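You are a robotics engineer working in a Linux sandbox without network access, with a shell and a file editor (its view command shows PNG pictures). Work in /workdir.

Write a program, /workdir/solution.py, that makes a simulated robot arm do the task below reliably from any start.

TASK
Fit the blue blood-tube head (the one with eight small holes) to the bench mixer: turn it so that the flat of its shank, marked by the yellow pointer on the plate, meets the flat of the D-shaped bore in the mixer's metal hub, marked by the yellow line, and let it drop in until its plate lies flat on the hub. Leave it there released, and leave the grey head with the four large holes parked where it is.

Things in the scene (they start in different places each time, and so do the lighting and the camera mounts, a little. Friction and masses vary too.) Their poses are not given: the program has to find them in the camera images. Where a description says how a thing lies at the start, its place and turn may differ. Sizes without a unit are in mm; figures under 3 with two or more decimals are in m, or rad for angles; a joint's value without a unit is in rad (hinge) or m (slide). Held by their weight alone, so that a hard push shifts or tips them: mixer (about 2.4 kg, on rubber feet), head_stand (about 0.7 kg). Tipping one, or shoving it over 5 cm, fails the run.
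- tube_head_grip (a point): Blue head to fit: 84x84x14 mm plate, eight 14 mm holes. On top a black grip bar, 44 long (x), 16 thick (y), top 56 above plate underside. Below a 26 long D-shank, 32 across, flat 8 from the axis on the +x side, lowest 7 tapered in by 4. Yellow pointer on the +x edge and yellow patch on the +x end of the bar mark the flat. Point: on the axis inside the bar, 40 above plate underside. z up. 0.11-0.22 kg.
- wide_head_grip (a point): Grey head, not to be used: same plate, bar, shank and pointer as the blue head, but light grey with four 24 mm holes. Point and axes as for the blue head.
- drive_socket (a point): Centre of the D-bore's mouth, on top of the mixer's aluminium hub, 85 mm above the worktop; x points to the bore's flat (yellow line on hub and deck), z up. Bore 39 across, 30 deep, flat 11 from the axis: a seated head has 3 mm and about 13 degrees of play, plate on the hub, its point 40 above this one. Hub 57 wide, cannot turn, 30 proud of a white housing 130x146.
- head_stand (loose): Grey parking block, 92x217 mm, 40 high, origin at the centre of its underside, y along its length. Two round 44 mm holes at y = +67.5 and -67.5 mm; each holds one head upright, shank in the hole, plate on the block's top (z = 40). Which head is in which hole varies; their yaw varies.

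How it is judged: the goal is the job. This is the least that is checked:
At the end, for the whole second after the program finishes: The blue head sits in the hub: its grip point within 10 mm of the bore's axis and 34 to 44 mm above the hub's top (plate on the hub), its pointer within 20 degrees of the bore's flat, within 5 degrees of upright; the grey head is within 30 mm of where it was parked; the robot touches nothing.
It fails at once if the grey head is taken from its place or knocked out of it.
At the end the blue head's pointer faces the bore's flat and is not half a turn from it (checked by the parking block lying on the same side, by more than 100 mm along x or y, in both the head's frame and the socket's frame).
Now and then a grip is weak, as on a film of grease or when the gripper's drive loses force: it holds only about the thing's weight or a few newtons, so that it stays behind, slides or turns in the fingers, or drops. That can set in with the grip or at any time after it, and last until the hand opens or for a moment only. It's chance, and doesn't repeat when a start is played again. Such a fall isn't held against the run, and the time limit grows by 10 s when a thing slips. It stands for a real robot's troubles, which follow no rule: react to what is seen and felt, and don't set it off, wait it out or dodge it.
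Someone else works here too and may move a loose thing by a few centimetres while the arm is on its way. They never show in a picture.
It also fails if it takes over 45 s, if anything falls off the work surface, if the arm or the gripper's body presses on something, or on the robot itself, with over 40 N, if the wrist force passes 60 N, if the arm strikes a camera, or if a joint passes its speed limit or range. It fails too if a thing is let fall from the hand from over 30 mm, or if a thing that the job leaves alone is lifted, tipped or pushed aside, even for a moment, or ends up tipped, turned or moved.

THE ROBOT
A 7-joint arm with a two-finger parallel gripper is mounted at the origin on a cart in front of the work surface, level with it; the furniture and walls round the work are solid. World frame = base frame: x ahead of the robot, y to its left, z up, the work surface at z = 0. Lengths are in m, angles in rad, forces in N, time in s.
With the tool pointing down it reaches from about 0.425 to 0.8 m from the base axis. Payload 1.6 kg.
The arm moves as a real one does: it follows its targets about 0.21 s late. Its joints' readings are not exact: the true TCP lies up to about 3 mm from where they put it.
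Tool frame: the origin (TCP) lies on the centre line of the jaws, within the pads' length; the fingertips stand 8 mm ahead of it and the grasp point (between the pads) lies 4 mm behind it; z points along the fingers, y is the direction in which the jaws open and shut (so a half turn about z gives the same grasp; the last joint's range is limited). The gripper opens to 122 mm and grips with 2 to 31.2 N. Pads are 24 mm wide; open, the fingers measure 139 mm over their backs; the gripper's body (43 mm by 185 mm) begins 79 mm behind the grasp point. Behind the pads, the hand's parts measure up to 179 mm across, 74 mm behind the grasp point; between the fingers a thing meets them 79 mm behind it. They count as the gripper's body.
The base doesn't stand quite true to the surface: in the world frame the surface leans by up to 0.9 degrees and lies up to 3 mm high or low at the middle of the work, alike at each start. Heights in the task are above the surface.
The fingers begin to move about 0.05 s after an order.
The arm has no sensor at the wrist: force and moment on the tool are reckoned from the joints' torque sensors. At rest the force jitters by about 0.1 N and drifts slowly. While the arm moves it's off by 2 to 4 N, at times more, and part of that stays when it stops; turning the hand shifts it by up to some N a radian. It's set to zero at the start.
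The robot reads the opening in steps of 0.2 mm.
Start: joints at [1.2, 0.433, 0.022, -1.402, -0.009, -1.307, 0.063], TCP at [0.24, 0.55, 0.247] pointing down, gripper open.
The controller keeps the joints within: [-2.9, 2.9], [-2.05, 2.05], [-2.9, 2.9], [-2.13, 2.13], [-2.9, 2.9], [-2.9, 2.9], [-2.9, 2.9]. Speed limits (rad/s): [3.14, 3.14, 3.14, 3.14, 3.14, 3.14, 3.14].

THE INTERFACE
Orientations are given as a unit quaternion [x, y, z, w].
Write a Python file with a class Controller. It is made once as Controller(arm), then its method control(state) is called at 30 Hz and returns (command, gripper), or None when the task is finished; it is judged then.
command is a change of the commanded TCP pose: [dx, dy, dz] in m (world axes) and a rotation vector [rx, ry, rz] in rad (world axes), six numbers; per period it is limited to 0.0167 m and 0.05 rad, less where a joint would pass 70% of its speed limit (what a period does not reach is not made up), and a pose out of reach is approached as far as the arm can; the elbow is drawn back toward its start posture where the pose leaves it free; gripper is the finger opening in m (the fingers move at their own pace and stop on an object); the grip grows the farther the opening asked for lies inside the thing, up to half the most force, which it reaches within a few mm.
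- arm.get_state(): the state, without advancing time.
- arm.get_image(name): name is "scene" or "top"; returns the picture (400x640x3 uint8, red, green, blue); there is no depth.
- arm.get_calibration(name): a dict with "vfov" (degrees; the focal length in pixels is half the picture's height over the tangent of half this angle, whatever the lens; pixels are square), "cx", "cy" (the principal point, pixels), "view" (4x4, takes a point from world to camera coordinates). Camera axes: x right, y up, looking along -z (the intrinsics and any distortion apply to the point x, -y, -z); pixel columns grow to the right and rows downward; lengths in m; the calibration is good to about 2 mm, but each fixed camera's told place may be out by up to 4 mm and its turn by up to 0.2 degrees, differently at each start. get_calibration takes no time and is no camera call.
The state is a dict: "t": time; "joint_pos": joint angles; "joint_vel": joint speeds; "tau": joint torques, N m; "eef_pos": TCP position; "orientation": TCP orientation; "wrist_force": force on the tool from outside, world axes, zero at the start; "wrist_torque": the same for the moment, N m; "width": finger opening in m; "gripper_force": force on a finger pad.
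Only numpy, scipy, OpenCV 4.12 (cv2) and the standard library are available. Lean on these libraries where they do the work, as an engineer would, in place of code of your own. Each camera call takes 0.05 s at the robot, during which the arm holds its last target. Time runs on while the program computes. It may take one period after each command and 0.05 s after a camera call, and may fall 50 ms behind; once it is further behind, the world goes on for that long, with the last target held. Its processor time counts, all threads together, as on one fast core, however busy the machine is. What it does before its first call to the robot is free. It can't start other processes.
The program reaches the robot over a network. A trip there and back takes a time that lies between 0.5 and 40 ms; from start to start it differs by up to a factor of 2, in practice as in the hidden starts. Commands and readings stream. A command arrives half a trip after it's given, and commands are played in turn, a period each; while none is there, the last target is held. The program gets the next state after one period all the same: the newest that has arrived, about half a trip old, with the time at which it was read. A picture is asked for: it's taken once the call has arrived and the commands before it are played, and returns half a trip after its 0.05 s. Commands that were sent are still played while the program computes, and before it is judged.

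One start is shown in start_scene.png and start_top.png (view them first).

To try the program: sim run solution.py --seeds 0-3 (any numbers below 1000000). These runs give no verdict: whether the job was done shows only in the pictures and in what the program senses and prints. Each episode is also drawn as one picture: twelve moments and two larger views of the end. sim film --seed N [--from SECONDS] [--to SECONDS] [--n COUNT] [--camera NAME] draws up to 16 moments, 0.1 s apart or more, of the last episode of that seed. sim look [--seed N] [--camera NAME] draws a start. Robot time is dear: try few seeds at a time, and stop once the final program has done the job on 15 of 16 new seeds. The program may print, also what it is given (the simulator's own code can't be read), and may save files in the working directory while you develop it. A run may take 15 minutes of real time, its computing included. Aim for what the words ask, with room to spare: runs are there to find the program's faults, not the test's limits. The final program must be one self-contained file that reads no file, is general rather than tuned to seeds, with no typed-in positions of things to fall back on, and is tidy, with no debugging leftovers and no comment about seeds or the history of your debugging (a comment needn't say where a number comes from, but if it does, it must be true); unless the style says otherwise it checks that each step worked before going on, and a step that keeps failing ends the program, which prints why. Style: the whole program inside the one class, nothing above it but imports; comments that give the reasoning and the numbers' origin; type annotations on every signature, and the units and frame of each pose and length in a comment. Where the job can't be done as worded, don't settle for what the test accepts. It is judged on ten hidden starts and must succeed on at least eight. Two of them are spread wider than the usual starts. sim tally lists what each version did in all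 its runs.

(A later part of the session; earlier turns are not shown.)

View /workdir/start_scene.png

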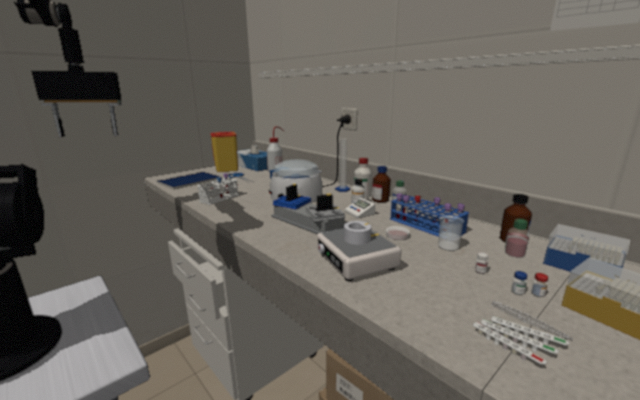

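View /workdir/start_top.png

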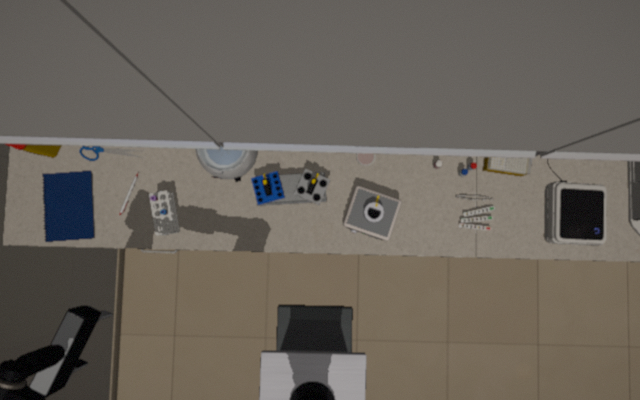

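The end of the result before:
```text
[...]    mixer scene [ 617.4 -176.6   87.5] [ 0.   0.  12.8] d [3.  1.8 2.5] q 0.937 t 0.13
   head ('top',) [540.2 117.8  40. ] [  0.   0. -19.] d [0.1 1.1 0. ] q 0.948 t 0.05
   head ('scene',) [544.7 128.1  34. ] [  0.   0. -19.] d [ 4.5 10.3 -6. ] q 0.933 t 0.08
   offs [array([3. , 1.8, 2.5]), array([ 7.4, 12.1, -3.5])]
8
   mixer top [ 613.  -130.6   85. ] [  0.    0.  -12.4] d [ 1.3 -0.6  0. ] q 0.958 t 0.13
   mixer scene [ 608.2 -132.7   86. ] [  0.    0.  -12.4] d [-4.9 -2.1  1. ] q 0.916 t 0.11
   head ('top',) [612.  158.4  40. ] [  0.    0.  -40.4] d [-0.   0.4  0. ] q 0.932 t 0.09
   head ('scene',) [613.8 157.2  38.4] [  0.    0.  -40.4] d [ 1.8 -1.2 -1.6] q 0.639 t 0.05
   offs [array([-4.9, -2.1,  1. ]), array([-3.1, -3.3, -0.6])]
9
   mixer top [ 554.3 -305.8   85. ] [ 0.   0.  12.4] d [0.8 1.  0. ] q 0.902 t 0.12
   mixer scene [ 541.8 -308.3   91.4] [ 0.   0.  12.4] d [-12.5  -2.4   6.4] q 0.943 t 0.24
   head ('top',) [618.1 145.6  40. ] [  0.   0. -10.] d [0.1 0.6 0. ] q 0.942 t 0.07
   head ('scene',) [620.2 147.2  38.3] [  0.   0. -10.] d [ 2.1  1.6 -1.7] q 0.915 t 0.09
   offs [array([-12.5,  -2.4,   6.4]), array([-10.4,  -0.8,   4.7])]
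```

View /workdir/a.png

View /workdir/b.png

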